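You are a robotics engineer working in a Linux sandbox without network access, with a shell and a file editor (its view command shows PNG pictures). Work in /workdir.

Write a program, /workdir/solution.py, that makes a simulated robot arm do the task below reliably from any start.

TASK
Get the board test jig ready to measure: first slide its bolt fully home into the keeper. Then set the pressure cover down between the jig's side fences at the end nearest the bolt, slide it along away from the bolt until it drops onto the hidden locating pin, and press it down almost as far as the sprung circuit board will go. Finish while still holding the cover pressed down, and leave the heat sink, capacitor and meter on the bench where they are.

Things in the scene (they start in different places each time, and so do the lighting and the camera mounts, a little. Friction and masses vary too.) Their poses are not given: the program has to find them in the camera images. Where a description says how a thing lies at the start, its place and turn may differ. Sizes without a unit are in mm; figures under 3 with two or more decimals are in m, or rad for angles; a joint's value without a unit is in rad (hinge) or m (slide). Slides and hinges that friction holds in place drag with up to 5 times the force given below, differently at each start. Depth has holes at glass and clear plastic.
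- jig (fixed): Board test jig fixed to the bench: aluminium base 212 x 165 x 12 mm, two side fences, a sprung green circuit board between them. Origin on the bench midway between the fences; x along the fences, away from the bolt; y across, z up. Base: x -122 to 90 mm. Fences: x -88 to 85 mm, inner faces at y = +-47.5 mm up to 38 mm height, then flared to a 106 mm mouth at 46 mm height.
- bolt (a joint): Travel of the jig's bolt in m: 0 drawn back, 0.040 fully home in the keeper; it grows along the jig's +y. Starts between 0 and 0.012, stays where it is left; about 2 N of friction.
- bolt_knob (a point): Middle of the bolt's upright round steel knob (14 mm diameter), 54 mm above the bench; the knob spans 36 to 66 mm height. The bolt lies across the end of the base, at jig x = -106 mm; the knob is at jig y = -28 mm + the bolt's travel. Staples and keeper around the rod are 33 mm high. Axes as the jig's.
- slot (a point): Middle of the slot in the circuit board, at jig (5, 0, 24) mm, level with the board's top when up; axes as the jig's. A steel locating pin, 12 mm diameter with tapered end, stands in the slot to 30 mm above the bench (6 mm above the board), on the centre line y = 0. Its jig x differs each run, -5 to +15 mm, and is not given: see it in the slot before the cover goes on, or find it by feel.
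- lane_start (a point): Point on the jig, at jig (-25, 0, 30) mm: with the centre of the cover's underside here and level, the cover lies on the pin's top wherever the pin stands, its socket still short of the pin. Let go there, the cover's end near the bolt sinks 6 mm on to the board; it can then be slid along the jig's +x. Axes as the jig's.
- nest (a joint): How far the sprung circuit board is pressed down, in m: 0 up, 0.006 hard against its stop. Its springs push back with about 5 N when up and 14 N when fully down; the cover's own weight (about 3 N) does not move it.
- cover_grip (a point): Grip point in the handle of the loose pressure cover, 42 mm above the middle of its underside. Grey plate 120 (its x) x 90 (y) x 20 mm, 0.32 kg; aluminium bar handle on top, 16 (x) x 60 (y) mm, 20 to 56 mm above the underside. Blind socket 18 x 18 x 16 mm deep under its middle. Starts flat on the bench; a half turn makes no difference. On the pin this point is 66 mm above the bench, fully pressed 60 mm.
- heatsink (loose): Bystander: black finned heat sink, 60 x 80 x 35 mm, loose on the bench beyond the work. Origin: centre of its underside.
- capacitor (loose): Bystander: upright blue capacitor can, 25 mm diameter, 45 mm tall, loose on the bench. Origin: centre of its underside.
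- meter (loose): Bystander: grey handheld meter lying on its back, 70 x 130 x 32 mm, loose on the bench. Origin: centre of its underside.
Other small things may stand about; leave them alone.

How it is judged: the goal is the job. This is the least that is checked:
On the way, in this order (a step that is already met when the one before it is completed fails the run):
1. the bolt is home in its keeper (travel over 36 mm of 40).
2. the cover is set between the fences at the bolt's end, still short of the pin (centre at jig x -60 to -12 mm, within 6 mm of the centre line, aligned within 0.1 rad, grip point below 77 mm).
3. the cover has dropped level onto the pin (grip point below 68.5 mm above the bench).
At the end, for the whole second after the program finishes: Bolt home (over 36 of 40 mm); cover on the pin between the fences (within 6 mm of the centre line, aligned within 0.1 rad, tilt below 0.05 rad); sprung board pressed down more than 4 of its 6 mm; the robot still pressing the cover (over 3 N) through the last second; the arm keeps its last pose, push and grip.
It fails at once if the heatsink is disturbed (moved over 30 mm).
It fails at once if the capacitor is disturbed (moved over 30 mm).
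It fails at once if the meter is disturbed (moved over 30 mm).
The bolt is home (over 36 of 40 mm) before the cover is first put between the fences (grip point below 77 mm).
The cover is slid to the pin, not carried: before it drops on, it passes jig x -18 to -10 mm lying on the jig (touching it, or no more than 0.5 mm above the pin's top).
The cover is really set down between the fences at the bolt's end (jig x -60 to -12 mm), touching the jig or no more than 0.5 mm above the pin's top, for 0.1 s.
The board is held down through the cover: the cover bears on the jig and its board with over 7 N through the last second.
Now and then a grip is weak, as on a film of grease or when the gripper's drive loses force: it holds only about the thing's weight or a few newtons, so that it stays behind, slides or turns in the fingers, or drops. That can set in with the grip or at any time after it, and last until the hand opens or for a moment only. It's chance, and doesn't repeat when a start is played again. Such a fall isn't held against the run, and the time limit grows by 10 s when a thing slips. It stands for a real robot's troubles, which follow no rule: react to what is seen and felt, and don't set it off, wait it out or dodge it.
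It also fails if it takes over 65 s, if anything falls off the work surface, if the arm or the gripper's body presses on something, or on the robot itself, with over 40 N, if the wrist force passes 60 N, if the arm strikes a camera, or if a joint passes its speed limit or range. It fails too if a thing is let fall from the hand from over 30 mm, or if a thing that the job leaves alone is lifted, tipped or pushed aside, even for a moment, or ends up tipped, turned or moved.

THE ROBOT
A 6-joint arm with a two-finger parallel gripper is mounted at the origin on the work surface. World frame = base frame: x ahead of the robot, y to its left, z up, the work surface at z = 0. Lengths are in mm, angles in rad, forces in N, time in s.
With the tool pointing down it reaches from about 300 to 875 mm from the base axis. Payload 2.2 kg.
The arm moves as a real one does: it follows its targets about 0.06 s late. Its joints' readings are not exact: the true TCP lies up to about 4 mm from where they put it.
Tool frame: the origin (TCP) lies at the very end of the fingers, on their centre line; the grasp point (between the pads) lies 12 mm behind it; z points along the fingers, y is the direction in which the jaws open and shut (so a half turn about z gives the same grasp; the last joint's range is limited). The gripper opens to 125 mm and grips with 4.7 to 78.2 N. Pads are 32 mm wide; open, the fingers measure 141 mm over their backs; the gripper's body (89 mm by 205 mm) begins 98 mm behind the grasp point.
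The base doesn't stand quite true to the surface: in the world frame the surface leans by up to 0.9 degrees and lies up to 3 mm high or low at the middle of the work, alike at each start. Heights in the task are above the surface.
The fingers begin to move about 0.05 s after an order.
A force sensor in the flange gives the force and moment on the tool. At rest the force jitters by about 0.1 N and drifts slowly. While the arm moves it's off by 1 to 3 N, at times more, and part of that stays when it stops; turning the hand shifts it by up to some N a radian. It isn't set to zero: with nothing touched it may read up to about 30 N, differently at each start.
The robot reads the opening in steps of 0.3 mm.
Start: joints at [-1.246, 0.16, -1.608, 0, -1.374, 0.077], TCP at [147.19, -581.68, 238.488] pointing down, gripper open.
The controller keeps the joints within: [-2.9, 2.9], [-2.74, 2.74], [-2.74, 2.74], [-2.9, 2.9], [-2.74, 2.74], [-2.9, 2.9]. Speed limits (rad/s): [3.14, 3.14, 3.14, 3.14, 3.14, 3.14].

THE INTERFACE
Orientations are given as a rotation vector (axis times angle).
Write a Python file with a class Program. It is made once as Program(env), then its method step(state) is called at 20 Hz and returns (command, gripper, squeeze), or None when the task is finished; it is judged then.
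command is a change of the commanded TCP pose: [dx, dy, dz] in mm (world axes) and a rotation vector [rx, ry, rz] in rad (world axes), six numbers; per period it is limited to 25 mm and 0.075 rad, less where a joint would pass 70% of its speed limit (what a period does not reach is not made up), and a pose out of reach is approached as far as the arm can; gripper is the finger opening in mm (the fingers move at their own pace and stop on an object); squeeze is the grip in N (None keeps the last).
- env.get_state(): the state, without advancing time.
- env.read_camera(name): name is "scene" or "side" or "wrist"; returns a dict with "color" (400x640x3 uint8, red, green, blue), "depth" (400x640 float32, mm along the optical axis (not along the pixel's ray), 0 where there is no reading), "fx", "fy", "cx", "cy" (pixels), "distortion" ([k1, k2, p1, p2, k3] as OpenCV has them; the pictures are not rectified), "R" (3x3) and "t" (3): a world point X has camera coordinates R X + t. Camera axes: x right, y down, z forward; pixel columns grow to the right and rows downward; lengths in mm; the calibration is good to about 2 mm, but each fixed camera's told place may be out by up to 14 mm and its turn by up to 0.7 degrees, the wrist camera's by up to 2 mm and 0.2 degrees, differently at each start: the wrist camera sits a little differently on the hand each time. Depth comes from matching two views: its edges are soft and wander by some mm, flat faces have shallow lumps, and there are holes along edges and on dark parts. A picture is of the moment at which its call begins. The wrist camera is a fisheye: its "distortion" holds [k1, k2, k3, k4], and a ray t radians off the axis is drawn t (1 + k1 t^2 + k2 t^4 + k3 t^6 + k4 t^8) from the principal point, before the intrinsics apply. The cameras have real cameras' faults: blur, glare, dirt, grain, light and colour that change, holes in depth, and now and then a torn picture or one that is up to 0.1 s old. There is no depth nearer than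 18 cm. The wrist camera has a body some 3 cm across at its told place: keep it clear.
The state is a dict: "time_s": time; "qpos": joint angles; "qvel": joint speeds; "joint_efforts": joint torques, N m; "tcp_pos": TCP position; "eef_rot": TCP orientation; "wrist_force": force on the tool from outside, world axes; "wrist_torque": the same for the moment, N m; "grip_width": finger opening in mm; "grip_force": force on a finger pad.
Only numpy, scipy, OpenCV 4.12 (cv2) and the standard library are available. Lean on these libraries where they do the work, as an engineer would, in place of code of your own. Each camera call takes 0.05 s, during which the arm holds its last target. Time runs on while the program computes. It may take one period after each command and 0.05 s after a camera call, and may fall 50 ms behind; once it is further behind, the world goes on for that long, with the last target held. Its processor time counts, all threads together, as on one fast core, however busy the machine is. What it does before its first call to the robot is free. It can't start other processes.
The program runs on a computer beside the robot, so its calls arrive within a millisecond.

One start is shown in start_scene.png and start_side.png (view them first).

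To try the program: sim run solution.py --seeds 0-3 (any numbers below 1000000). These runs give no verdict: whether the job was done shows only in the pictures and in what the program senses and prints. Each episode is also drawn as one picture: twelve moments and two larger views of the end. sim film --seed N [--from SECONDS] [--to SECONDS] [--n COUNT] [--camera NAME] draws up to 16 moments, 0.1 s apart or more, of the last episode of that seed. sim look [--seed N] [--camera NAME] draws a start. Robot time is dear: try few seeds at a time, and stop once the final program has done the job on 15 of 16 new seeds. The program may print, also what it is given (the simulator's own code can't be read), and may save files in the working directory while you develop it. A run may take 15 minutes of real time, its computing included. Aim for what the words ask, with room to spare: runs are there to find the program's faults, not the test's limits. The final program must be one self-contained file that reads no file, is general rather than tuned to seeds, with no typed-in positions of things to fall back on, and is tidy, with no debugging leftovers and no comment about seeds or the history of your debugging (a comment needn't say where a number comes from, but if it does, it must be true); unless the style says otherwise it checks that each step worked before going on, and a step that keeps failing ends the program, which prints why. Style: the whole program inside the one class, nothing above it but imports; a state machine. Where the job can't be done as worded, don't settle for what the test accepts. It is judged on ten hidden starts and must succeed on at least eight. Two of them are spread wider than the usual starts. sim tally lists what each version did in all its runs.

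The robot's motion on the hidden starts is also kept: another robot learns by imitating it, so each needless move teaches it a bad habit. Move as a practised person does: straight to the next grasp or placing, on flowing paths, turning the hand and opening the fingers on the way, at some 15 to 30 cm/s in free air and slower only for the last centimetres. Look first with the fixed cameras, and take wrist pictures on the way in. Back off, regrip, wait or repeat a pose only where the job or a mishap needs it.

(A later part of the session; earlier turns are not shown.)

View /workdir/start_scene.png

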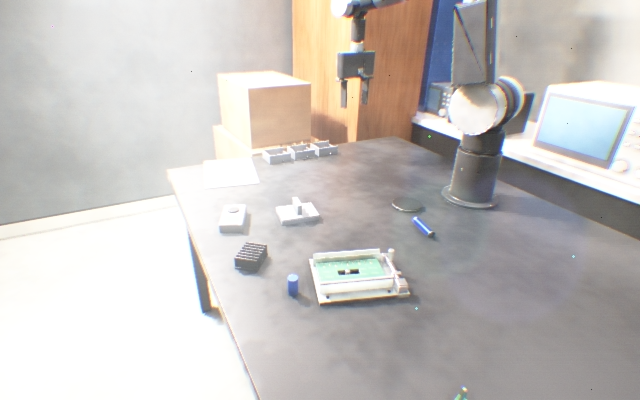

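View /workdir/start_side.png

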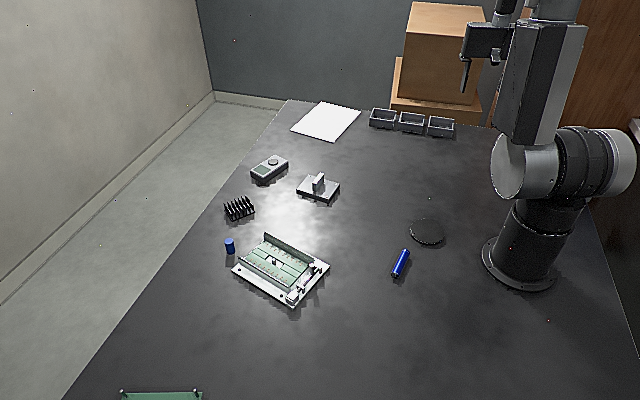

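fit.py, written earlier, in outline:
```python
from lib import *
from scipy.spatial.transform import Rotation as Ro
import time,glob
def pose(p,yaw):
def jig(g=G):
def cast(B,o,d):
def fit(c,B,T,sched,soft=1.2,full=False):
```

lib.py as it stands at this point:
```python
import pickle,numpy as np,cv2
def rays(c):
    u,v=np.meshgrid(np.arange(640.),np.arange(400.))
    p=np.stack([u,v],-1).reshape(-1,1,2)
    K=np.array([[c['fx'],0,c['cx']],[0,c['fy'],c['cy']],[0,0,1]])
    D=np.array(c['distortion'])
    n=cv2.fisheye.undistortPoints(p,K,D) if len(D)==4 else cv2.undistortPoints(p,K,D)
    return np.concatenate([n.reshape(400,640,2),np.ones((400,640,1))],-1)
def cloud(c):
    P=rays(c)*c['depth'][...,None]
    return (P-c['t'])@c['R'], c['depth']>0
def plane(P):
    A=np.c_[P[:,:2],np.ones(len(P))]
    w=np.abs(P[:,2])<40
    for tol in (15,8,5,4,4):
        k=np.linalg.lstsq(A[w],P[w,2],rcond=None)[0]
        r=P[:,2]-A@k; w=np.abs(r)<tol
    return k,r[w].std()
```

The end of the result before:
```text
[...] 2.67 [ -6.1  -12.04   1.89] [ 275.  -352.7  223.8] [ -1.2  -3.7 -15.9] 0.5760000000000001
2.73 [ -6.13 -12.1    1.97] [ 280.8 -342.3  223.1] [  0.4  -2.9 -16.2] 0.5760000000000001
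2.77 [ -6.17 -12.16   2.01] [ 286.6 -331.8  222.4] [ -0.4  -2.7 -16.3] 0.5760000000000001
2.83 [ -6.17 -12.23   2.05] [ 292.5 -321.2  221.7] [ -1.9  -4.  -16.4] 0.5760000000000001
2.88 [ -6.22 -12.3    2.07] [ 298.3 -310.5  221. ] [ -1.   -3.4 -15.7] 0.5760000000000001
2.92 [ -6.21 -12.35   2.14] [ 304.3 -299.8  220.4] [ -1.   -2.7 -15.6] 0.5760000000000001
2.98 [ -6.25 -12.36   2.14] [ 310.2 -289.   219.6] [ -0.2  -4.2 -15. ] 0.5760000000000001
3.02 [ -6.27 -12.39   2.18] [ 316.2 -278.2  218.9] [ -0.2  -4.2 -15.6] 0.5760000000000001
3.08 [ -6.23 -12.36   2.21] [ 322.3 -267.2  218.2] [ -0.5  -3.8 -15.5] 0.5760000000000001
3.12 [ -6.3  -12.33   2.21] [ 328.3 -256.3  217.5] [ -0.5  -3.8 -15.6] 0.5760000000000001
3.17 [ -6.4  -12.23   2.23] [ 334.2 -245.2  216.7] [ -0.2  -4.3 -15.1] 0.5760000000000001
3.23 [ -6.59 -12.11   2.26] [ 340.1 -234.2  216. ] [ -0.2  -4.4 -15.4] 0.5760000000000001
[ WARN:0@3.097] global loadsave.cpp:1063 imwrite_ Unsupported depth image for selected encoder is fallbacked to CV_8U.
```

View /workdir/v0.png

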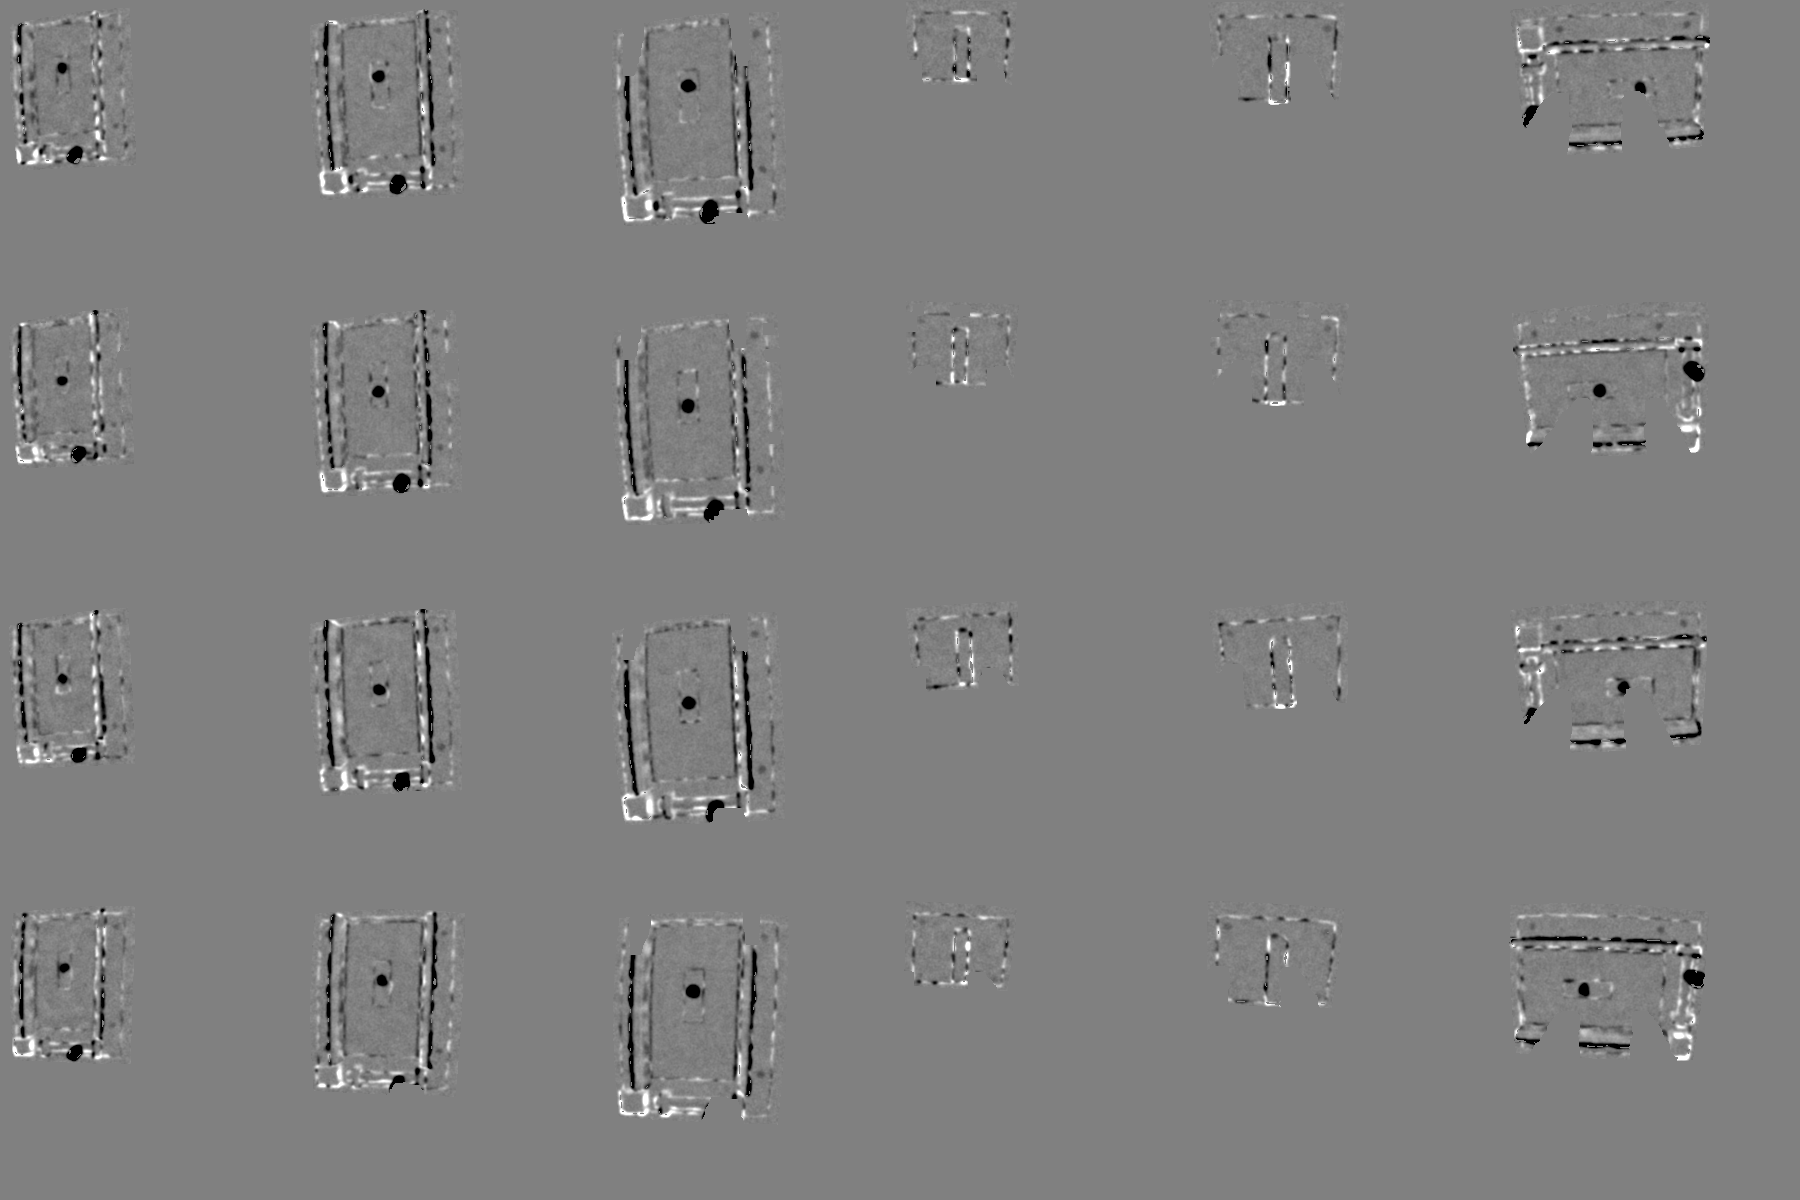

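```bash
cd /workdir; cat > tune.py <<'E'
from fit import *
keep=[k for k in pickle.load(open('keep.pkl','rb')) if k[0]=='jig']
g=dict(G,soft=1.2)
def cost(g): return np.mean([fit(c,jig(g),T,[(1,.8,3,1)],soft=g['soft'])[1] for _,c,T in keep])
b=cost(g)
for it,st in enumerate((1,1,.5,.5)):
    for k in g:
        for s in (st,-st):
            while True:
                h=dict(g); h[k]+=s*(0.2 if k=='soft' else 1); c=cost(h)
                if c<b-1e-4: g,b=h,c
                else: break
    keep=[(t,c,fit(c,jig(g),T,[(1,.8,3,3)],soft=g['soft'])[0]) for t,c,T in keep]; b=cost(g); print(b,g)
np.set_printoptions(suppress=True)
for _,c,T in keep:
    P,ok=cloud(c); P=(P[ok]-T[:3,3])@T[:3,:3]
    m=(abs(P[:,0]-5)<20)&(abs(P[:,1])<9)&(P[:,2]>27)&(P[:,2]<34); n=(abs(P[:,0]+106)<12)&(abs(P[:,1])<40)&(P[:,2]>62)&(P[:,2]<70)
    print(show(T),m.sum(),P[m].mean(0).round(1),n.sum(),P[n].mean(0).round(1))
E
OMP_NUM_THREADS=1 OPENBLAS_NUM_THREADS=1 python3 tune.py
```

```text
0.48333418 {'bx': 80, 'by': 44, 'sx': 27, 'sy': 10, 'fo': 56.5, 'fo2': 57.5, 'h1': 39, 'i2': 51, 'h2': 46, 'k0': 53, 'k1': 76, 'kx': 11, 's0': 29, 's1': -49, 'sw': 4, 'rw': 4, 'rh': 29, 'soft': 1.2}
0.46916872 {'bx': 80, 'by': 44, 'sx': 27, 'sy': 10, 'fo': 54.5, 'fo2': 57.5, 'h1': 38, 'i2': 51, 'h2': 46, 'k0': 53, 'k1': 77, 'kx': 11, 's0': 29, 's1': -49, 'sw': 4, 'rw': 4, 'rh': 29, 'soft': 1.2}
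0.46229872 {'bx': 80, 'by': 44, 'sx': 27, 'sy': 9.5, 'fo': 54.5, 'fo2': 57.5, 'h1': 38, 'i2': 51.5, 'h2': 46, 'k0': 53, 'k1': 77, 'kx': 11, 's0': 29, 's1': -49, 'sw': 4.5, 'rw': 4, 'rh': 29, 'soft': 1.0999999999999999}
0.4541734 {'bx': 80, 'by': 44, 'sx': 27, 'sy': 9.5, 'fo': 54.5, 'fo2': 57.5, 'h1': 39.0, 'i2': 51.5, 'h2': 46, 'k0': 53, 'k1': 77, 'kx': 11, 's0': 29, 's1': -48.5, 'sw': 4.5, 'rw': 4, 'rh': 28.5, 'soft': 1.0999999999999999}
[497.12 197.12   4.99   0.45   0.11 -19.92] 30 [14.  -1.1 29. ] 60 [-104.8  -18.9   64.9]
[496.17 197.9    5.09   0.55   0.09 -19.83] 53 [13.9  0.2 29.2] 92 [-104.   -18.1   65. ]
[495.92 198.     5.07   0.49   0.1  -19.82] 80 [13.3 -0.7 29.4] 145 [-105.1  -18.9   65.2]
[496.09 196.61   4.6    0.21   0.27 -19.83] 47 [12.8  0.7 29.3] 117 [-104.7  -16.6   65.1]
[592.43 -80.91   1.13   0.13   0.36  17.44] 31 [-5.  -1.5 29.1] 57 [-104.6  -25.7   64.9]
[592.36 -80.32   1.46   0.16   0.25  17.57] 54 [-4.6 -0.  29.2] 91 [-105.1  -24.9   65.2]
[592.38 -79.83   1.46   0.23   0.24  17.7 ] 75 [-5.5 -0.9 29.6] 137 [-104.1  -24.9   65.3]
[595.37 -79.55   2.12   0.15  -0.03  17.51] 66 [-5.2 -0.8 29.2] 101 [-104.1  -25.6   64.9]
[ 613.46 -127.36   -0.37    0.18    0.36    2.94] 21 [-1.4 -0.6 28.9] 55 [-105.3  -23.9   65.3]
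[ 613.4  -127.11    0.26    0.23    0.27    2.79] 52 [-3.3 -0.4 29.2] 99 [-104.9  -23.2   65.5]
[ 613.39 -126.65    0.49    0.26    0.25    2.86] 69 [-3.2 -0.4 29.3] 125 [-104.1  -22.7   65.6]
[ 612.7  -127.51    0.75   -0.03    0.3     2.79] 55 [-1.7  0.9 29. ] 79 [-105.7  -21.2   65.8]
[657.04 188.6    3.36   0.16   0.08 -16.85] 23 [ 8.1 -0.8 28.8] 47 [-103.8  -24.    64.7]
[656.57 189.61   3.71   0.18   0.09 -16.91] 41 [ 7.9 -0.2 29.3] 34 [-102.6  -21.5   65.2]
[656.14 190.04   3.72   0.24   0.07 -16.94] 86 [ 8.6 -0.4 29.3] 24 [-101.5  -19.8   66. ]
[657.79 191.7    3.63   0.27  -0.01 -17.02] 49 [ 7.9 -1.  29.2] 103 [-104.8  -23.5   64.9]
/workdir/fit.py:16: RuntimeWarning: divide by zero encountered in divide
  inv=[1/d[...,k] for k in range(3)]
```

```bash
cd /workdir; cat > v.py <<'E'
from lib import *
import glob
np.set_printoptions(suppress=True,linewidth=200)
for f in sorted(glob.glob('data/w*')):
    d=pickle.load(open(f,'rb')); L=d['log']
    for tag,st,c in d['pics']:
        i=np.argmin([abs(s['time_s']-st['time_s']) for s in L]); print(tag,[(s['tcp_pos']-s['cmd']).round(2).tolist() for s in L[i-3:i+1]],L[i]['qpos'].round(2))
print(np.polyfit([0,1],[0,1],1))
C=np.array([s['cmd'] for s in L[2:60]]);P=np.array([s['tcp_pos'] for s in L[2:60]]);D=np.diff(C,axis=0)
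A=np.stack([D[3:].ravel(),D[2:-1].ravel(),D[1:-2].ravel(),D[:-3].ravel()],1); print(np.linalg.lstsq(A,(C-P)[4:].ravel())[0])
E
python3 v.py
```

```text
jig [[-1.04, -0.67, 0.09], [-0.95, -0.39, 0.07], [-0.89, -0.51, 0.12], [-0.84, -0.52, 0.12]] [ 0.51 -0.39 -2.2  -0.   -1.33  0.91]
jig [[-2.57, -2.82, -0.12], [-2.25, -1.13, -2.74], [-2.13, -1.04, -2.36], [-1.01, -0.3, -0.83]] [ 0.6  -0.2  -2.17 -0.   -1.17  0.99]
jig [[0.87, 1.11, 8.77], [-2.91, -1.28, -0.44], [-3.53, -1.72, -2.0], [-0.68, 0.06, 0.35]] [ 0.6  -0.14 -2.21 -0.   -1.07  0.99]
cov [[-0.89, -1.04, -1.27], [-0.68, -1.29, -1.05], [-0.92, -0.9, -0.89], [-0.93, -0.65, -0.92]] [-0.05  0.28 -1.64 -0.   -1.22 -1.23]
cov [[-3.19, -0.66, 2.09], [-4.4, -0.57, -3.03], [-3.94, -0.63, -2.91], [-1.21, -0.71, -0.36]] [-0.05  0.34 -1.7  -0.   -1.1  -1.23]
jig [[-0.57, -0.13, 0.44], [-0.88, 0.33, 0.44], [-0.8, -0.07, 0.44], [-0.75, -0.12, 0.46]] [ 0.52  0.05 -1.97 -0.   -1.11 -0.66]
jig [[-1.21, -0.57, 0.07], [-0.9, -0.32, 0.09], [-0.99, -0.45, 0.14], [-0.97, -0.59, 0.14]] [-0.31  0.09 -1.78 -0.   -1.27 -0.57]
jig [[-1.72, -1.26, 1.26], [-2.58, 1.18, -1.14], [-1.79, 0.69, -0.75], [-0.45, -0.08, 0.28]] [-0.21  0.06 -1.93 -0.   -1.15 -0.48]
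jig [[1.29, -0.62, 8.37], [-3.41, 0.23, -1.49], [-4.46, 0.31, -3.25], [-1.06, -0.49, -0.45]] [-0.21  0.11 -1.96 -0.   -1.07 -0.47]
cov [[-0.86, -1.0, 0.01], [-0.81, -0.46, 0.13], [-0.84, -0.63, 0.12], [-0.91, -0.82, 0.1]] [ 0.66  0.2  -1.73  0.   -1.21  1.97]
cov [[-2.53, -1.75, 1.92], [-3.59, -2.55, -3.22], [-3.18, -2.28, -3.01], [-1.0, -0.56, -0.52]] [ 0.66  0.28 -1.78  0.   -1.09  1.97]
jig [[-1.07, -0.03, -0.03], [-0.91, -0.53, 0.05], [-0.95, -0.29, 0.09], [-1.01, -0.22, 0.07]] [-0.07  0.19 -1.82 -0.   -1.13  1.24]
jig [[-1.22, -0.58, 0.13], [-0.94, -0.25, 0.08], [-1.04, -0.47, 0.14], [-1.03, -0.6, 0.13]] [-0.34  0.08 -1.79 -0.   -1.27 -0.34]
jig [[-1.82, -0.82, 1.53], [-2.22, 1.7, -0.96], [-1.69, 1.13, -0.7], [-0.54, 0.35, 0.27]] [-0.24  0.07 -1.91 -0.   -1.16 -0.24]
jig [[0.83, -0.56, 7.66], [-3.92, 0.46, -2.29], [-4.99, 0.6, -4.01], [-1.46, -0.31, -1.0]] [-0.24  0.13 -1.95 -0.   -1.07 -0.24]
cov [[-1.16, -0.71, 0.06], [-1.16, -0.17, 0.15], [-1.1, -0.42, 0.12], [-1.28, -0.42, -0.0]] [ 0.52 -0.07 -2.01 -0.   -1.2   0.  ]
cov [[-2.7, -1.2, 2.5], [-3.88, -1.88, -2.47], [-3.4, -1.58, -2.38], [-1.01, -0.25, -0.29]] [ 0.52  0.02 -2.07 -0.   -1.05  0.  ]
jig [[-1.08, -0.9, -0.37], [-0.88, -1.32, -0.23], [-1.02, -0.83, -0.2], [-1.03, -0.61, -0.18]] [-0.13  0.25 -1.75  0.   -1.14 -1.7 ]
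jig [[-1.05, -0.67, 0.12], [-0.95, -0.43, 0.11], [-0.91, -0.51, 0.18], [-0.86, -0.47, 0.19]] [ 0.31  0.08 -1.79 -0.   -1.28  0.58]
jig [[-3.41, -1.78, -1.4], [-3.34, 0.27, -3.79], [-2.83, 0.16, -2.99], [-1.18, 0.33, -1.05]] [ 0.4   0.2  -1.77 -0.   -1.17  0.66]
jig [[1.37, 0.97, 9.14], [-3.25, -1.11, -1.32], [-4.32, -1.75, -3.35], [-1.14, -0.53, -0.34]] [ 0.4   0.25 -1.8  -0.   -1.09  0.66]
cov [[-1.13, -0.05, -0.05], [-1.12, -0.53, 0.05], [-1.07, -0.31, 0.05], [-1.05, -0.13, 0.05]] [-0.35  0.1  -1.84 -0.   -1.2   0.57]
cov [[-2.82, 0.45, 2.18], [-4.13, 0.9, -2.92], [-3.56, 0.74, -2.72], [-0.96, -0.24, -0.41]] [-0.35  0.18 -1.9  -0.   -1.07  0.57]
jig [[-1.3, -0.58, -0.45], [-1.04, -0.12, -0.25], [-1.06, -0.44, -0.1], [-1.09, -0.56, -0.15]] [ 0.38  0.44 -1.51  0.   -1.19  2.22]
[1. 0.]
[-71.0052667   71.72707766  71.61481834 -71.34204465]
```

```bash
cd /workdir; cat > solution.py <<'E'
import cv2
import numpy as np
from scipy import fft
from scipy.spatial.transform import Rotation


class Program:
    """Bolts the test jig, then sets the cover in it, slides it on to the pin and presses it.

    A state machine. Each state is a generator that yields one command per period and returns
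    the name of the next state. Poses are 4 x 4 matrices; units are mm, rad, N and s.
    """

    DT = 0.05
    LAG = 0.058                 # how late the arm follows its target
    FAST, ACCEL = 280.0, 650.0  # in free air
    SPIN, SPIN_ACCEL = 1.4, 4.0
    MIN_RADIUS = 340.0          # paths keep this far from the base axis
    MAX_TRIES = 4

    # Shapes as boxes (x0, x1, y0, y1, z0, z1); the first box is the footprint.
    JIG = np.array([
        (-122, 90, -82.5, 82.5, 0, 12),                                      # base
        (-80, -22, -44, 44, 20, 24), (32, 80, -44, 44, 20, 24),              # board
        (-80, 80, 9.5, 44, 20, 24), (-80, 80, -44, -9.5, 20, 24),
        (-88, 85, 47.5, 54.5, 12, 39), (-88, 85, -54.5, -47.5, 12, 39),      # fences
        (-88, 85, 51.5, 57.5, 38, 46), (-88, 85, -57.5, -51.5, 38, 46),
        (-117, -95, 53, 77, 12, 33),                                         # keeper
        (-117, -95, 24.5, 33.5, 12, 33), (-117, -95, -53, -44, 12, 33),      # staples
        (-110, -102, -50, 40, 18, 28.5)], np.float32)                        # rod
    COVER = np.array([(-60, 60, -45, 45, 0, 20), (-8, 8, -30, 30, 20, 56)], np.float32)
    KNOB_X, KNOB_HOME_Y = -106.0, 12.0
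    KNOB_REACH = 16.0           # knob's axis to the TCP while the shut fingers push it
    PUSH_Z = 51.0               # fingertips above the fences, below the knob's top
    PLATE_TOP, HANDLE_WIDTH = 20.0, 16.0
    LANE_X, PIN_TOP = -28.0, 30.0
    CARRY_Z = 80.0              # cover's underside, clear of the knob and the bystanders
    OPEN, SQUEEZE = 48.0, 60.0

    # Height-map grid for the fixed cameras: cell size, corner and (rows, columns).
    CELL, GRID_ORIGIN, GRID = 5.0, np.array([40.0, -800.0]), (320, 200)

    def __init__(self, env):
        self.env = env
        self.jig_templates = self.make_templates(self.JIG, 2 * np.pi)
        self.cover_templates = self.make_templates(self.COVER, np.pi)
        self.ray_tables = {}
        self.tries = {}
        self.jig = self.cover = self.held = None
        self.knob_y = self.pin_x = self.pin_level = None
        self.target = None
        self.velocity, self.spin = np.zeros(3), np.zeros(3)
        self.opening = 125.0
        self.forces = []
        self.zero = np.zeros(3)
        self.name = "survey"
        self.running = self.survey()

    def step(self, state):
        self.sense(state)
        while self.running is not None:
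            try:
                return next(self.running)
            except StopIteration as end:
                self.name = end.value
                self.running = getattr(self, self.name)() if self.name else None
        return None

    def retry(self, state, why):
        """Name of the state to go on with after a mishap, or None if it keeps happening."""
        self.tries[why] = self.tries.get(why, 0) + 1
        if self.tries[why] >= self.MAX_TRIES:
            print(f"Giving up in {self.name}: {why}.")
            return None
        print(f"{self.now:.1f} s, {self.name}: {why}; next: {state}.")
        return state

    # ------------------------------------------------------------------ states

    def survey(self):
        """Find the jig and the cover roughly with the fixed cameras."""
        maps = [self.height_features(name) for name in ("scene", "side")]
        jig = self.match(maps, self.jig_templates)
        rows, cols = np.indices(self.GRID)
        cells = np.dstack([self.GRID_ORIGIN + self.CELL * np.dstack([cols, rows]), 0 * rows])
        on_jig = self.over(self.JIG[0], self.local(jig, cells), 5)
        self.cover = self.match([m * ~on_jig for m in maps], self.cover_templates)
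        self.jig = jig
        yield self.drive(np.zeros(3))
        return "reach_bolt"

    def reach_bolt(self):
        """Bring the shut fingers down behind the knob, measuring the jig on the way in."""
        self.opening = 0.0
        self.knob_y = -28.0
        sightings = []

        def behind_knob(z):
            return self.hand_at(self.jig, self.KNOB_X, self.knob_y - self.KNOB_REACH - 7, z)

        def look():
            return self.sight_jig(sightings, details=True)

        yield from self.move(lambda: behind_knob(105), blend=25, look=look, look_within=170)
        if not (yield from self.confirm(lambda: behind_knob(95), look, sightings)):
            yield from self.move(lambda: behind_knob(200), blend=10)
            return self.retry("survey", "the wrist camera does not see the jig")
        if not (yield from self.move(lambda: behind_knob(self.PUSH_Z), 150, blend=2, guard=12)):
            yield from self.move(lambda: behind_knob(110), blend=10)
            return self.retry("reach_bolt", "the fingers met something above the bolt")
        return "push_bolt"

    def push_bolt(self):
        """Push the knob until the bolt stops, which has to be where its home is."""
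        home = self.KNOB_HOME_Y - self.KNOB_REACH
        self.tare()
        deadline = self.now + 6
        while self.now < deadline:
            at = self.local(self.jig, self.tcp[:3, 3])
            if -self.force(self.jig)[1] > 16 or at[1] > home + 8:
                break
            speed = np.clip(4 * (home - 3 - at[1]), 12, 70)
            speed = min(speed, self.velocity @ self.jig[:3, 1] + self.ACCEL * self.DT)
            yield self.drive(self.jig[:3, :3] @ [0, speed, 4 * (self.PUSH_Z - at[2])])
        stopped = -self.force(self.jig)[1] > 16
        self.velocity = -30 * self.jig[:3, 1]
        yield from self.move(lambda: self.hand_at(self.jig, at[0], at[1] - 12, 100), blend=28)
        if not stopped or abs(at[1] - home) > 5:
            return self.retry("reach_bolt", "the bolt did not stop at its home")
        return "reach_cover"

    def reach_cover(self):
        """Come over the cover with the fingers astride its handle, measuring it on the way."""
        self.opening = self.OPEN
        self.held = None
        turn = self.easier_turn(self.cover)
        sightings = []

        def above(z):
            return self.hand_at(self.cover, 0, 0, z, turn)

        def look():
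            return self.sight_cover(sightings)

        yield from self.move(lambda: above(100), blend=25, look=look, look_within=130)
        if not (yield from self.confirm(lambda: above(85), look, sightings)):
            return self.retry("find_cover", "the cover is not where it was expected")
        self.grip_turn = turn
        return "grasp"

    def grasp(self):
        """Grip the handle with the fingertips on the plate, so that they can press on it."""
        def above(z):
            return self.hand_at(self.cover, 0, 0, z, self.grip_turn)

        clear = yield from self.move(lambda: above(self.PLATE_TOP + 4), 150, blend=2, guard=12)
        if clear:
            self.tare()
            while self.force(self.cover)[2] < 2.5:
                if self.local(self.cover, self.tcp[:3, 3])[2] < self.PLATE_TOP - 6:
                    break
                yield self.drive(-12 * self.cover[:3, 2])
            self.opening = 0.0
            widths = []
            while len(widths) < 3 or widths[-3] - widths[-1] > 0.5:
                load = self.force(self.cover)[2]
                yield self.drive(self.cover[:3, 2] * np.clip(self.YIELD * (load - 1), -4, 15))
                widths.append(self.width)
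                if len(widths) < 4:
                    widths[0] = widths[0] + 1
        if not clear or not self.gripping():
            self.opening = self.OPEN
            yield from self.move(lambda: above(100), blend=10)
            return self.retry("reach_cover", "the fingers missed the handle")
        offset = self.local(self.tcp, self.cover[:3, 3])
        self.held = self.pose([offset[0], 0, self.PLATE_TOP]) @ self.hand_at(
            np.eye(4), 0, 0, 0, self.grip_turn)
        return "carry"

    YIELD = 0.6

    def carry(self):
        """Lift the cover and bring it over the bolt's end of the lane."""
        start = self.target.copy()
        lifted = start.copy()
        lifted[2, 3] += self.CARRY_Z + 5
        yield from self.move(lambda: lifted, blend=40)
        self.place_turn = self.easier_turn(self.jig) - self.grip_turn
        sightings = []

        def look():
            return self.sight_jig(sightings)

        yield from self.move(lambda: self.cover_at(self.LANE_X, self.CARRY_Z), blend=15,
                             look=look, look_within=70)
        if not (yield from self.confirm(lambda: self.cover_at(self.LANE_X, 62), look, sightings)):
            return self.retry("carry", "the wrist camera does not see the jig")
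        return "set_down"

    def set_down(self):
        """Lower the cover between the fences until it rests on the pin's top."""
        yield from self.move(lambda: self.cover_at(self.LANE_X, 49), 120, blend=3)
        self.tare()
        while self.force(self.jig)[2] < 3:
            z = self.cover_in_jig()[2]
            yield self.comply(0, -np.clip(5 * (z - self.PIN_TOP - 2), 10, 50))
        for _ in range(4):
            yield self.comply(0, self.bear(5))
        return "slide"

    def bear(self, load):
        return np.clip(self.YIELD * (self.force(self.jig)[2] - load), -15, 15)

    def slide(self):
        self.pin_level = self.cover_in_jig()[2]
        while True:
            at = self.cover_in_jig()
            if at[2] < self.pin_level - 2.5:
                return "press"
            yield self.comply(np.clip(4 * (self.pin_x - at[0]), 0, 40), self.bear(5))

    def press(self):
        while self.force(self.jig)[2] < 22:
            yield self.comply(0, -4)
        for _ in range(6):
            yield self.comply(0, 0)
        while self.force(self.jig)[2] > 10:
            yield self.comply(0, 1)
        return None

    # ------------------------------------------------------------------ feeling

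    def sense(self, state):
        self.now = state["time_s"]
        self.tcp = self.pose(state["tcp_pos"], state["eef_rot"])
        self.width = state["grip_width"]
        self.forces = self.forces[-3:] + [np.asarray(state["wrist_force"], float)]
        if self.target is None:
            self.target = self.tcp.copy()

    def tare(self):
        self.zero = np.mean(self.forces, axis=0)

    def force(self, frame):
        """Force on the tool since the last tare, in the axes of a frame."""
        return (self.forces[-1] - self.zero) @ frame[:3, :3]

    def gripping(self):
        return abs(self.width - self.HANDLE_WIDTH) < 4

    def cover_in_jig(self):
        return self.local(self.jig, (self.tcp @ self.held)[:3, 3])

    # ------------------------------------------------------------------ moving

    def drive(self, velocity, spin=(0, 0, 0), periods=1.0):
        """The command for one period at a velocity and a rate of turn."""
        self.velocity, self.spin = np.asarray(velocity, float), np.asarray(spin, float)
        shift = self.limit(self.velocity * self.DT * periods, 25)
        turn = self.limit(self.spin * self.DT * periods, 0.075)
        self.target[:3, 3] += shift
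        self.target[:3, :3] = Rotation.from_rotvec(turn).as_matrix() @ self.target[:3, :3]
        return np.r_[shift, turn], self.opening, self.SQUEEZE

    def comply(self, along, up):
        """Move along the lane and up or down, giving way sideways to the fences."""
        side = self.force(self.jig)[1]
        give = np.clip(side - np.clip(side, -3, 3), -8, 8)
        return self.drive(self.jig[:3, :3] @ [along, give, up])

    def steer(self, goal, speed, periods=1.0):
        """One period's smooth motion toward a pose; place and turn arrive together."""
        here = self.target[:3, 3]
        here += 0.1 * (self.tcp[:3, 3] + self.LAG * self.velocity - here)
        way = goal[:3, 3] - here
        turn = Rotation.from_matrix(goal[:3, :3] @ self.target[:3, :3].T).as_rotvec()
        distance, angle = np.linalg.norm(way), np.linalg.norm(turn)
        time = max(distance / speed, np.sqrt(distance / (1.3 * self.ACCEL)), 0.12)
        turn_time = max(angle / self.SPIN, np.sqrt(angle / (1.3 * self.SPIN_ACCEL)), 0.12)
        nearest = here + way * np.clip(-here[:2] @ way[:2] / (way[:2] @ way[:2] + 1e-6), 0, 1)
        radius = np.hypot(*nearest[:2])
        if radius < min(self.MIN_RADIUS, np.hypot(*goal[:2, 3]) - 1, np.hypot(*here[:2]) - 1):
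            nearest[:2] *= self.MIN_RADIUS / radius
            way = (nearest - here) * distance / np.linalg.norm(nearest - here)
        velocity = way / max(time, turn_time)
        spin = turn / max(0.7 * time, turn_time)
        return self.drive(
            self.velocity + self.limit(velocity - self.velocity, self.ACCEL * self.DT),
            self.spin + self.limit(spin - self.spin, self.SPIN_ACCEL * self.DT), periods)

    def move(self, goal, speed=FAST, blend=1.0, guard=None, look=None, look_within=0.0):
        """Head for goal() until within blend of it, without stopping; False if blocked.

        Near the goal look() is called now and then. The periods before and after make up
        the time for which the arm holds during the picture.
        """
        self.tare()
        next_look = 0.0
        deadline = self.now + 8
        while self.now < deadline:
            distance = np.linalg.norm(goal()[:3, 3] - self.target[:3, 3])
            if distance < blend:
                return True
            if guard and self.force(np.eye(4))[2] > guard:
                self.velocity = np.zeros(3)
                return False
            if look and distance < look_within and self.now >= next_look:
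                next_look = self.now + 0.35
                yield self.steer(goal(), speed, 1.5)
                look()
                yield self.steer(goal(), speed, 1.5)
            else:
                yield self.steer(goal(), speed)
        return False

    def confirm(self, goal, look, sightings):
        """Drift on toward goal() until a fresh picture agrees with the one before it."""
        for _ in range(8):
            if look() and len(sightings) > 1:
                if np.linalg.norm(sightings[-1][:3, 3] - sightings[-2][:3, 3]) < 3:
                    return True
            yield self.steer(goal(), 100, 1.5)
            yield self.steer(goal(), 100)
        return False

    def hand_at(self, frame, x, y, z, turn=0.0):
        """Hand pose pointing down at a point of a frame, its jaws along y turned by turn."""
        return frame @ self.pose([x, y, z], [0, 0, turn]) @ np.diag([1.0, -1, -1, 1])

    def cover_at(self, x, z):
        """Hand pose that puts the held cover's underside at a point of the lane."""
        return self.jig @ self.pose([x, 0, z], [0, 0, self.place_turn]) @ np.linalg.inv(self.held)

    def easier_turn(self, frame):
        """Of the two turns that set the jaws along a frame's x, the one the wrist makes best."""
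        def wrist_angle(pose):
            return np.angle(complex(*pose[:2, 0]) / complex(*pose[:2, 3]))

        def effort(turn):
            angle = wrist_angle(self.hand_at(frame, 0, 0, 0, turn))
            return abs(angle - wrist_angle(self.target)) + 10 * (abs(angle) > 2.4)

        return min((np.pi / 2, -np.pi / 2), key=effort)

    # ------------------------------------------------------------------ seeing: fixed cameras

    def picture(self, name):
        """A camera's reading, with each pixel's ray and the camera's pose added."""
        view = self.env.read_camera(name)
        view["K"] = np.array([[view["fx"], 0, view["cx"]], [0, view["fy"], view["cy"]], [0, 0, 1]])
        view["distortion"] = np.asarray(view["distortion"], float)
        if name not in self.ray_tables:
            rows, cols = view["depth"].shape
            pixels = np.dstack(np.meshgrid(np.arange(cols), np.arange(rows))).astype(np.float32)
            lens = cv2.fisheye if name == "wrist" else cv2
            flat = lens.undistortPoints(pixels.reshape(-1, 1, 2), view["K"], view["distortion"])
            self.ray_tables[name] = np.dstack(
                [flat.reshape(rows, cols, 2), np.ones((rows, cols), np.float32)])
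        view["rays"] = self.ray_tables[name]
        view["pose"] = np.eye(4)
        view["pose"][:3] = np.c_[view["R"].T, -view["R"].T @ view["t"]]
        return view

    def cloud(self, view, frame, window=np.s_[:, :]):
        """The points of a view, pixel by pixel, in a frame."""
        to_frame = (np.linalg.inv(frame) @ view["pose"]).astype(np.float32)
        points = view["rays"][window] * view["depth"][window][..., None]
        return points @ to_frame[:3, :3].T + to_frame[:3, 3]

    @staticmethod
    def height_code(height):
        """Features of heights whose dot product is large only for like heights."""
        return np.array([wave(2 * np.pi * height / length)
                         for length in (110, 45) for wave in (np.cos, np.sin)], np.float32)

    def make_templates(self, boxes, span):
        """Spectra of a shape's coded height map, with a rim of bench, at a range of turns."""
        y, x = np.meshgrid(*(fft.fftfreq(n, 1 / n) * self.CELL for n in self.GRID), indexing="ij")
        templates = {}
        for yaw in np.arange(0, span - 1e-6, np.pi / 24):
            points = self.local(self.pose([0, 0, 0], [0, 0, yaw]), np.dstack([x, y, 0 * x]))
            height = np.max([box[5] * self.over(box, points) for box in boxes], axis=0)
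            code = self.height_code(height) - 0.5 * self.height_code(0 * height)
            templates[yaw] = np.conj(fft.rfft2(code * self.over(boxes[0], points, 15)))
        return templates

    def height_features(self, name):
        """A fixed camera's coded map of heights above the bench, within the arm's reach."""
        view = self.picture(name)
        points = self.cloud(view, np.eye(4))[view["depth"] > 0]
        radius = np.hypot(points[:, 0], points[:, 1])
        points = points[(radius > 200) & (radius < 950) & (abs(points[:, 2]) < 110)
                        & (points[:, 0] > 100) & (abs(points[:, 1]) < 700)]
        basis = np.c_[points[:, :2], np.ones(len(points))]
        height = points[:, 2]
        for tolerance in (40, 15, 8, 5, 4):
            bench = np.flatnonzero(abs(height) < tolerance)[::10]
            height = points[:, 2] - basis @ np.linalg.lstsq(basis[bench], points[bench, 2])[0]
        cols, rows = np.rint((points[:, :2] - self.GRID_ORIGIN) / self.CELL).astype(int).T
        heights = np.full(self.GRID, -99.0)
        np.maximum.at(heights, (rows, cols), height)
        return self.height_code(heights) * (heights > -20)

    def match(self, maps, templates):
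        """The pose on the bench at which a shape best explains the height maps."""
        spectrum = fft.rfft2(sum(maps))
        best = (-np.inf,)
        for yaw, template in templates.items():
            score = fft.irfft2((spectrum * template).sum(axis=0), self.GRID)
            _, peak, _, cell = cv2.minMaxLoc(cv2.GaussianBlur(score, (0, 0), 1.5))
            best = max(best, (peak, cell, yaw))
        return self.pose([*(self.GRID_ORIGIN + self.CELL * np.array(best[1])), 0], [0, 0, best[2]])

    # ------------------------------------------------------------------ seeing: wrist camera

    def sight_jig(self, sightings, details=False):
        """Measure the jig from a new wrist picture; with details, the knob and the pin too."""
        view = self.picture("wrist")
        jig = self.fit(view, self.JIG, self.jig, hand_ends=4 if self.held is None else 26)
        if jig is None:
            return False
        self.jig = jig
        sightings.append(jig)
        if details:
            points = self.cloud(view, jig, self.window(view, self.JIG[0], jig, 0)).reshape(-1, 3)
            knob = points[self.over((-118, -94, -38, 22), points) & (abs(points[:, 2] - 66) < 4)]
            pin = points[self.over((-15, 25, -9, 9), points) & (abs(points[:, 2] - 30.5) < 3.5)]
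            if len(knob) > 20:
                self.knob_y = np.median(knob[:, 1])
            if len(pin) > 10:
                self.pin_x = np.median(pin[:, 0])
        return True

    def sight_cover(self, sightings):
        """Measure the lying cover from a new wrist picture."""
        cover = self.fit(self.picture("wrist"), self.COVER, self.cover, hand_ends=4)
        if cover is not None:
            self.cover = cover
            sightings.append(cover)
        return cover is not None

    def window(self, view, box, pose, margin):
        """The part of the wrist picture that holds a box and a margin round it."""
        corners = np.array([(x, y, z) for x in np.linspace(box[0] - margin, box[1] + margin, 3)
                            for y in np.linspace(box[2] - margin, box[3] + margin, 3)
                            for z in (0, 60)], float)
        seen = self.local(view["pose"], corners @ pose[:3, :3].T + pose[:3, 3])
        flat = seen[:, None, :2] / np.maximum(seen[:, None, 2:], 1)
        pixels = cv2.fisheye.distortPoints(flat, view["K"], view["distortion"])[:, 0]
        size = np.array(view["depth"].shape[::-1])
        u0, v0 = np.clip(pixels.min(axis=0), 0, size - 16).astype(int)
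        u1, v1 = np.clip(pixels.max(axis=0), (u0 + 16, v0 + 16), size).astype(int)
        return np.s_[v0:v1, u0:u1]

    @staticmethod
    def render(boxes, origin, rays):
        """Depth along rays from a point to boxes that stand on the plane z = 0."""
        inverse = 1 / (np.ascontiguousarray(np.moveaxis(rays, -1, 0)) + np.float32(1e-9))
        depth = np.where(rays[..., 2] < -0.05, -origin[2] * inverse[2], np.float32(1000))
        for box in boxes:
            low = (box[0::2] - origin)[:, None, None] * inverse
            high = (box[1::2] - origin)[:, None, None] * inverse
            enter, leave = np.minimum(low, high).max(axis=0), np.maximum(low, high).min(axis=0)
            depth = np.where(enter < leave, np.minimum(depth, enter), depth)
        return depth

    def fit(self, view, boxes, pose, hand_ends):
        """Refine a shape's pose by matching its rendered depth to the wrist picture's.

        Whatever is less than hand_ends beyond the fingertips is left out. The result is None
        if the shape does not explain the picture.
        """
        def blur(image, sigma):
            return cv2.GaussianBlur(image, (0, 0), sigma)

        for stride, sigma, tolerance, rounds in (
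                (4, 2, 20, 3), (3, 1, 8, 3), (2, 0.7, 4, 2), (1, 0.8, 3, 2)):
            window = self.window(view, boxes[0], pose, 12 + tolerance)
            depth = view["depth"][window]
            hand = (depth == 0) | (self.cloud(view, self.tcp, window)[..., 2] < hand_ends)
            hand = cv2.dilate(cv2.erode(hand.astype(np.uint8), np.ones((3, 3))), np.ones((11, 11)))
            valid = ((depth > 0) & (hand == 0))[::stride, ::stride].astype(np.float32)
            depth, rays = depth[::stride, ::stride], view["rays"][window][::stride, ::stride]
            support = blur(valid, sigma) + 1e-6
            seen = blur(depth * valid, sigma) / support
            for _ in range(rounds):
                camera = (np.linalg.inv(pose) @ view["pose"]).astype(np.float32)
                origin, directions = camera[:3, 3], rays @ camera[:3, :3].T
                model = blur(self.render(boxes, origin, directions), 1.1 / stride)
                model = blur(model * valid, sigma) / support
                surface = origin + directions * model[..., None]
                used = (support > 0.7) & self.over(boxes[0], surface, 12 + tolerance)
                if used.sum() * stride ** 2 < 1500:
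                    return None
                down, across = np.gradient(surface, axis=(0, 1))
                normal = np.cross(across[used], down[used])
                normal /= (normal * directions[used]).sum(axis=1, keepdims=True)
                jacobian = np.c_[normal, np.cross(surface[used], normal)].astype(float)
                error = (seen - model)[used]
                variance = 1 + 0.5 * (normal[:, :2] ** 2).sum(axis=1)
                misfit = error ** 2 / variance
                weighted = jacobian.T / variance / (1 + misfit / tolerance ** 2) ** 2
                change = np.linalg.solve(weighted @ jacobian + np.eye(6), weighted @ error)
                pose = pose @ self.pose(change[:3], change[3:])
        self.score = np.mean(misfit / (1 + misfit / 9))
        return pose if self.score < 1.5 else None

    # ------------------------------------------------------------------ geometry

    @staticmethod
    def pose(position, rotation=(0, 0, 0)):
        matrix = np.eye(4)
        matrix[:3] = np.c_[Rotation.from_rotvec(rotation).as_matrix(), position]
        return matrix

    @staticmethod
    def local(frame, points):
        return (points - frame[:3, 3]) @ frame[:3, :3]

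    @staticmethod
    def over(box, points, margin=0.0):
        """Which points lie over a box's footprint."""
        x, y = points[..., 0], points[..., 1]
        return ((x >= box[0] - margin) & (x <= box[1] + margin)
                & (y >= box[2] - margin) & (y <= box[3] + margin))

    @staticmethod
    def limit(vector, length):
        return vector * min(1.0, length / (np.linalg.norm(vector) + 1e-12))
E
cat > wrap.py <<'E'

import pickle, time
_P = Program
class Program(_P):
    def __init__(s, env):
        s.L=[]; s.PICS=[]; s.FITS=[]; s.last=None; s.key=None
        super().__init__(env)
    def picture(s, name):
        v=super().picture(name)
        s.PICS.append(dict(name=name,t=s.now,state=s.name,tcp=s.tcp,held=s.held,jig=s.jig,cover=s.cover,view={k:x for k,x in v.items() if k not in('rays','color')}))
        return v
    def fit(s, view, boxes, pose, *a, **k):
        s.score=-1; t=time.process_time(); r=super().fit(view,boxes,pose,*a,**k)
        s.FITS.append((s.now,s.name,len(boxes),r,s.score,time.process_time()-t,s.tcp,s.pin_x,s.knob_y)); return r
    def step(s, st):
        try: r=super().step(st)
        except Exception:
            import traceback; print(traceback.format_exc()); r=None
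        if s.key is None: s.key='%d_%d'%tuple(s.jig[:2,3])
        s.L.append(dict(st,name=s.name,target=s.target.copy(),tcp=s.tcp,jig=s.jig,held=s.held,cover=s.cover,zero=s.zero,cmd=r))
        if s.name!=s.last: s.last=s.name; s.trace=getattr(s,'trace','')+' %s@%.1f'%(s.name,s.now)
        if s.now>55: r=None
        if r is None:
            print(s.key,s.trace)
            if s.held is not None: print('end',s.cover_in_jig().round(1),'pin',s.pin_x,s.pin_level,'F',s.force(s.jig).round(1))
            pickle.dump(dict(L=s.L,PICS=s.PICS,FITS=s.FITS),open('data/r%s.pkl'%s.key,'wb'))
        return r
E
cat > dev.sh <<'E'
cat solution.py wrap.py > dev.py; sim run dev.py --seeds $1
E
cat > show.py <<'E'
import pickle,sys,numpy as np
from scipy.spatial.transform import Rotation as Ro
np.set_printoptions(suppress=True,linewidth=200,precision=2,floatmode='fixed')
d=pickle.load(open('data/r%s.pkl'%sys.argv[1],'rb'))
def show(T): return None if T is None else np.r_[T[:3,3],Ro.from_matrix(T[:3,:3]).as_euler('xyz',degrees=True)]
if len(sys.argv)==2:
    for t,n,b,r,sc,dt,tcp,px,ky in d['FITS']: print('%.2f'%t,n,b,show(r),'sc %.2f dt %.3f'%(sc,dt),tcp[:3,3].round(),px,ky)
else:
  for s in d['L']:
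    if s['name'] in sys.argv[2:] or (sys.argv[2][0].isdigit() and float(sys.argv[2])<=s['time_s']<=float(sys.argv[3])):
        F=s['cover'] if s['name'] in('grasp','reach_cover') else s['jig']; R=F[:3,:3]
        H=np.eye(4) if s['held'] is None else s['held']
        print('%.2f'%s['time_s'],s['name'],((s['tcp']@H)[:3,3]-F[:3,3])@R,((s['target']@H)[:3,3]-F[:3,3])@R,'F',(s['wrist_force']-s['zero'])@R,'w %.1f g %.1f'%(s['grip_width'],s['grip_force']))
E
python3 - <<'E'
import pickle,numpy as np,time
from solution import Program
class Env:
    def read_camera(s,n): return dict(s.d[n+'0'])
e=Env(); p=Program(e)
for i in range(12):
    e.d=pickle.load(open(f'data/g{i}.pkl','rb')); p.ray_tables={}; p.running=p.survey(); t=time.time(); p.step(e.d['state'])
    print(i,[(T[:2,3],round(np.arctan2(T[1,0],T[0,0]),2)) for T in (p.jig,p.cover)],time.time()-t)
t=time.time(); p.picture('wrist'); print(time.time()-t)
E
```

```text
0 [(array([485., 200.]), np.float64(-0.39)), (array([620., -80.]), np.float64(2.75))] 0.12688493728637695
1 [(array([ 615., -120.]), np.float64(0.0)), (array([445., 195.]), np.float64(2.23))] 0.1135716438293457
2 [(array([660., 205.]), np.float64(-0.26)), (array([ 495., -230.]), np.float64(0.52))] 0.11285090446472168
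3 [(array([630., 275.]), np.float64(-0.26)), (array([ 545., -245.]), np.float64(2.88))] 0.12027096748352051
4 [(array([595., -80.]), np.float64(0.26)), (array([495., 325.]), np.float64(0.0))] 0.12282848358154297
5 [(array([ 545., -255.]), np.float64(-0.13)), (array([645.,  80.]), np.float64(2.62))] 0.11950182914733887
6 [(array([620., 295.]), np.float64(0.26)), (array([ 620., -200.]), np.float64(0.52))] 0.12130999565124512
7 [(array([565., 250.]), np.float64(-0.13)), (array([ 595., -130.]), np.float64(1.83))] 0.11890506744384766
8 [(array([ 505., -245.]), np.float64(-0.26)), (array([610., 220.]), np.float64(0.0))] 0.11615967750549316
9 [(array([ 610., -125.]), np.float64(0.26)), (array([690.,  55.]), np.float64(2.49))] 0.131697416305542
10 [(array([545.,  80.]), np.float64(-0.39)), (array([ 655., -215.]), np.float64(2.49))] 0.12924504280090332
11 [(array([535., 240.]), np.float64(-0.26)), (array([ 535., -150.]), np.float64(1.57))] 0.11812877655029297
0.014344453811645508
```

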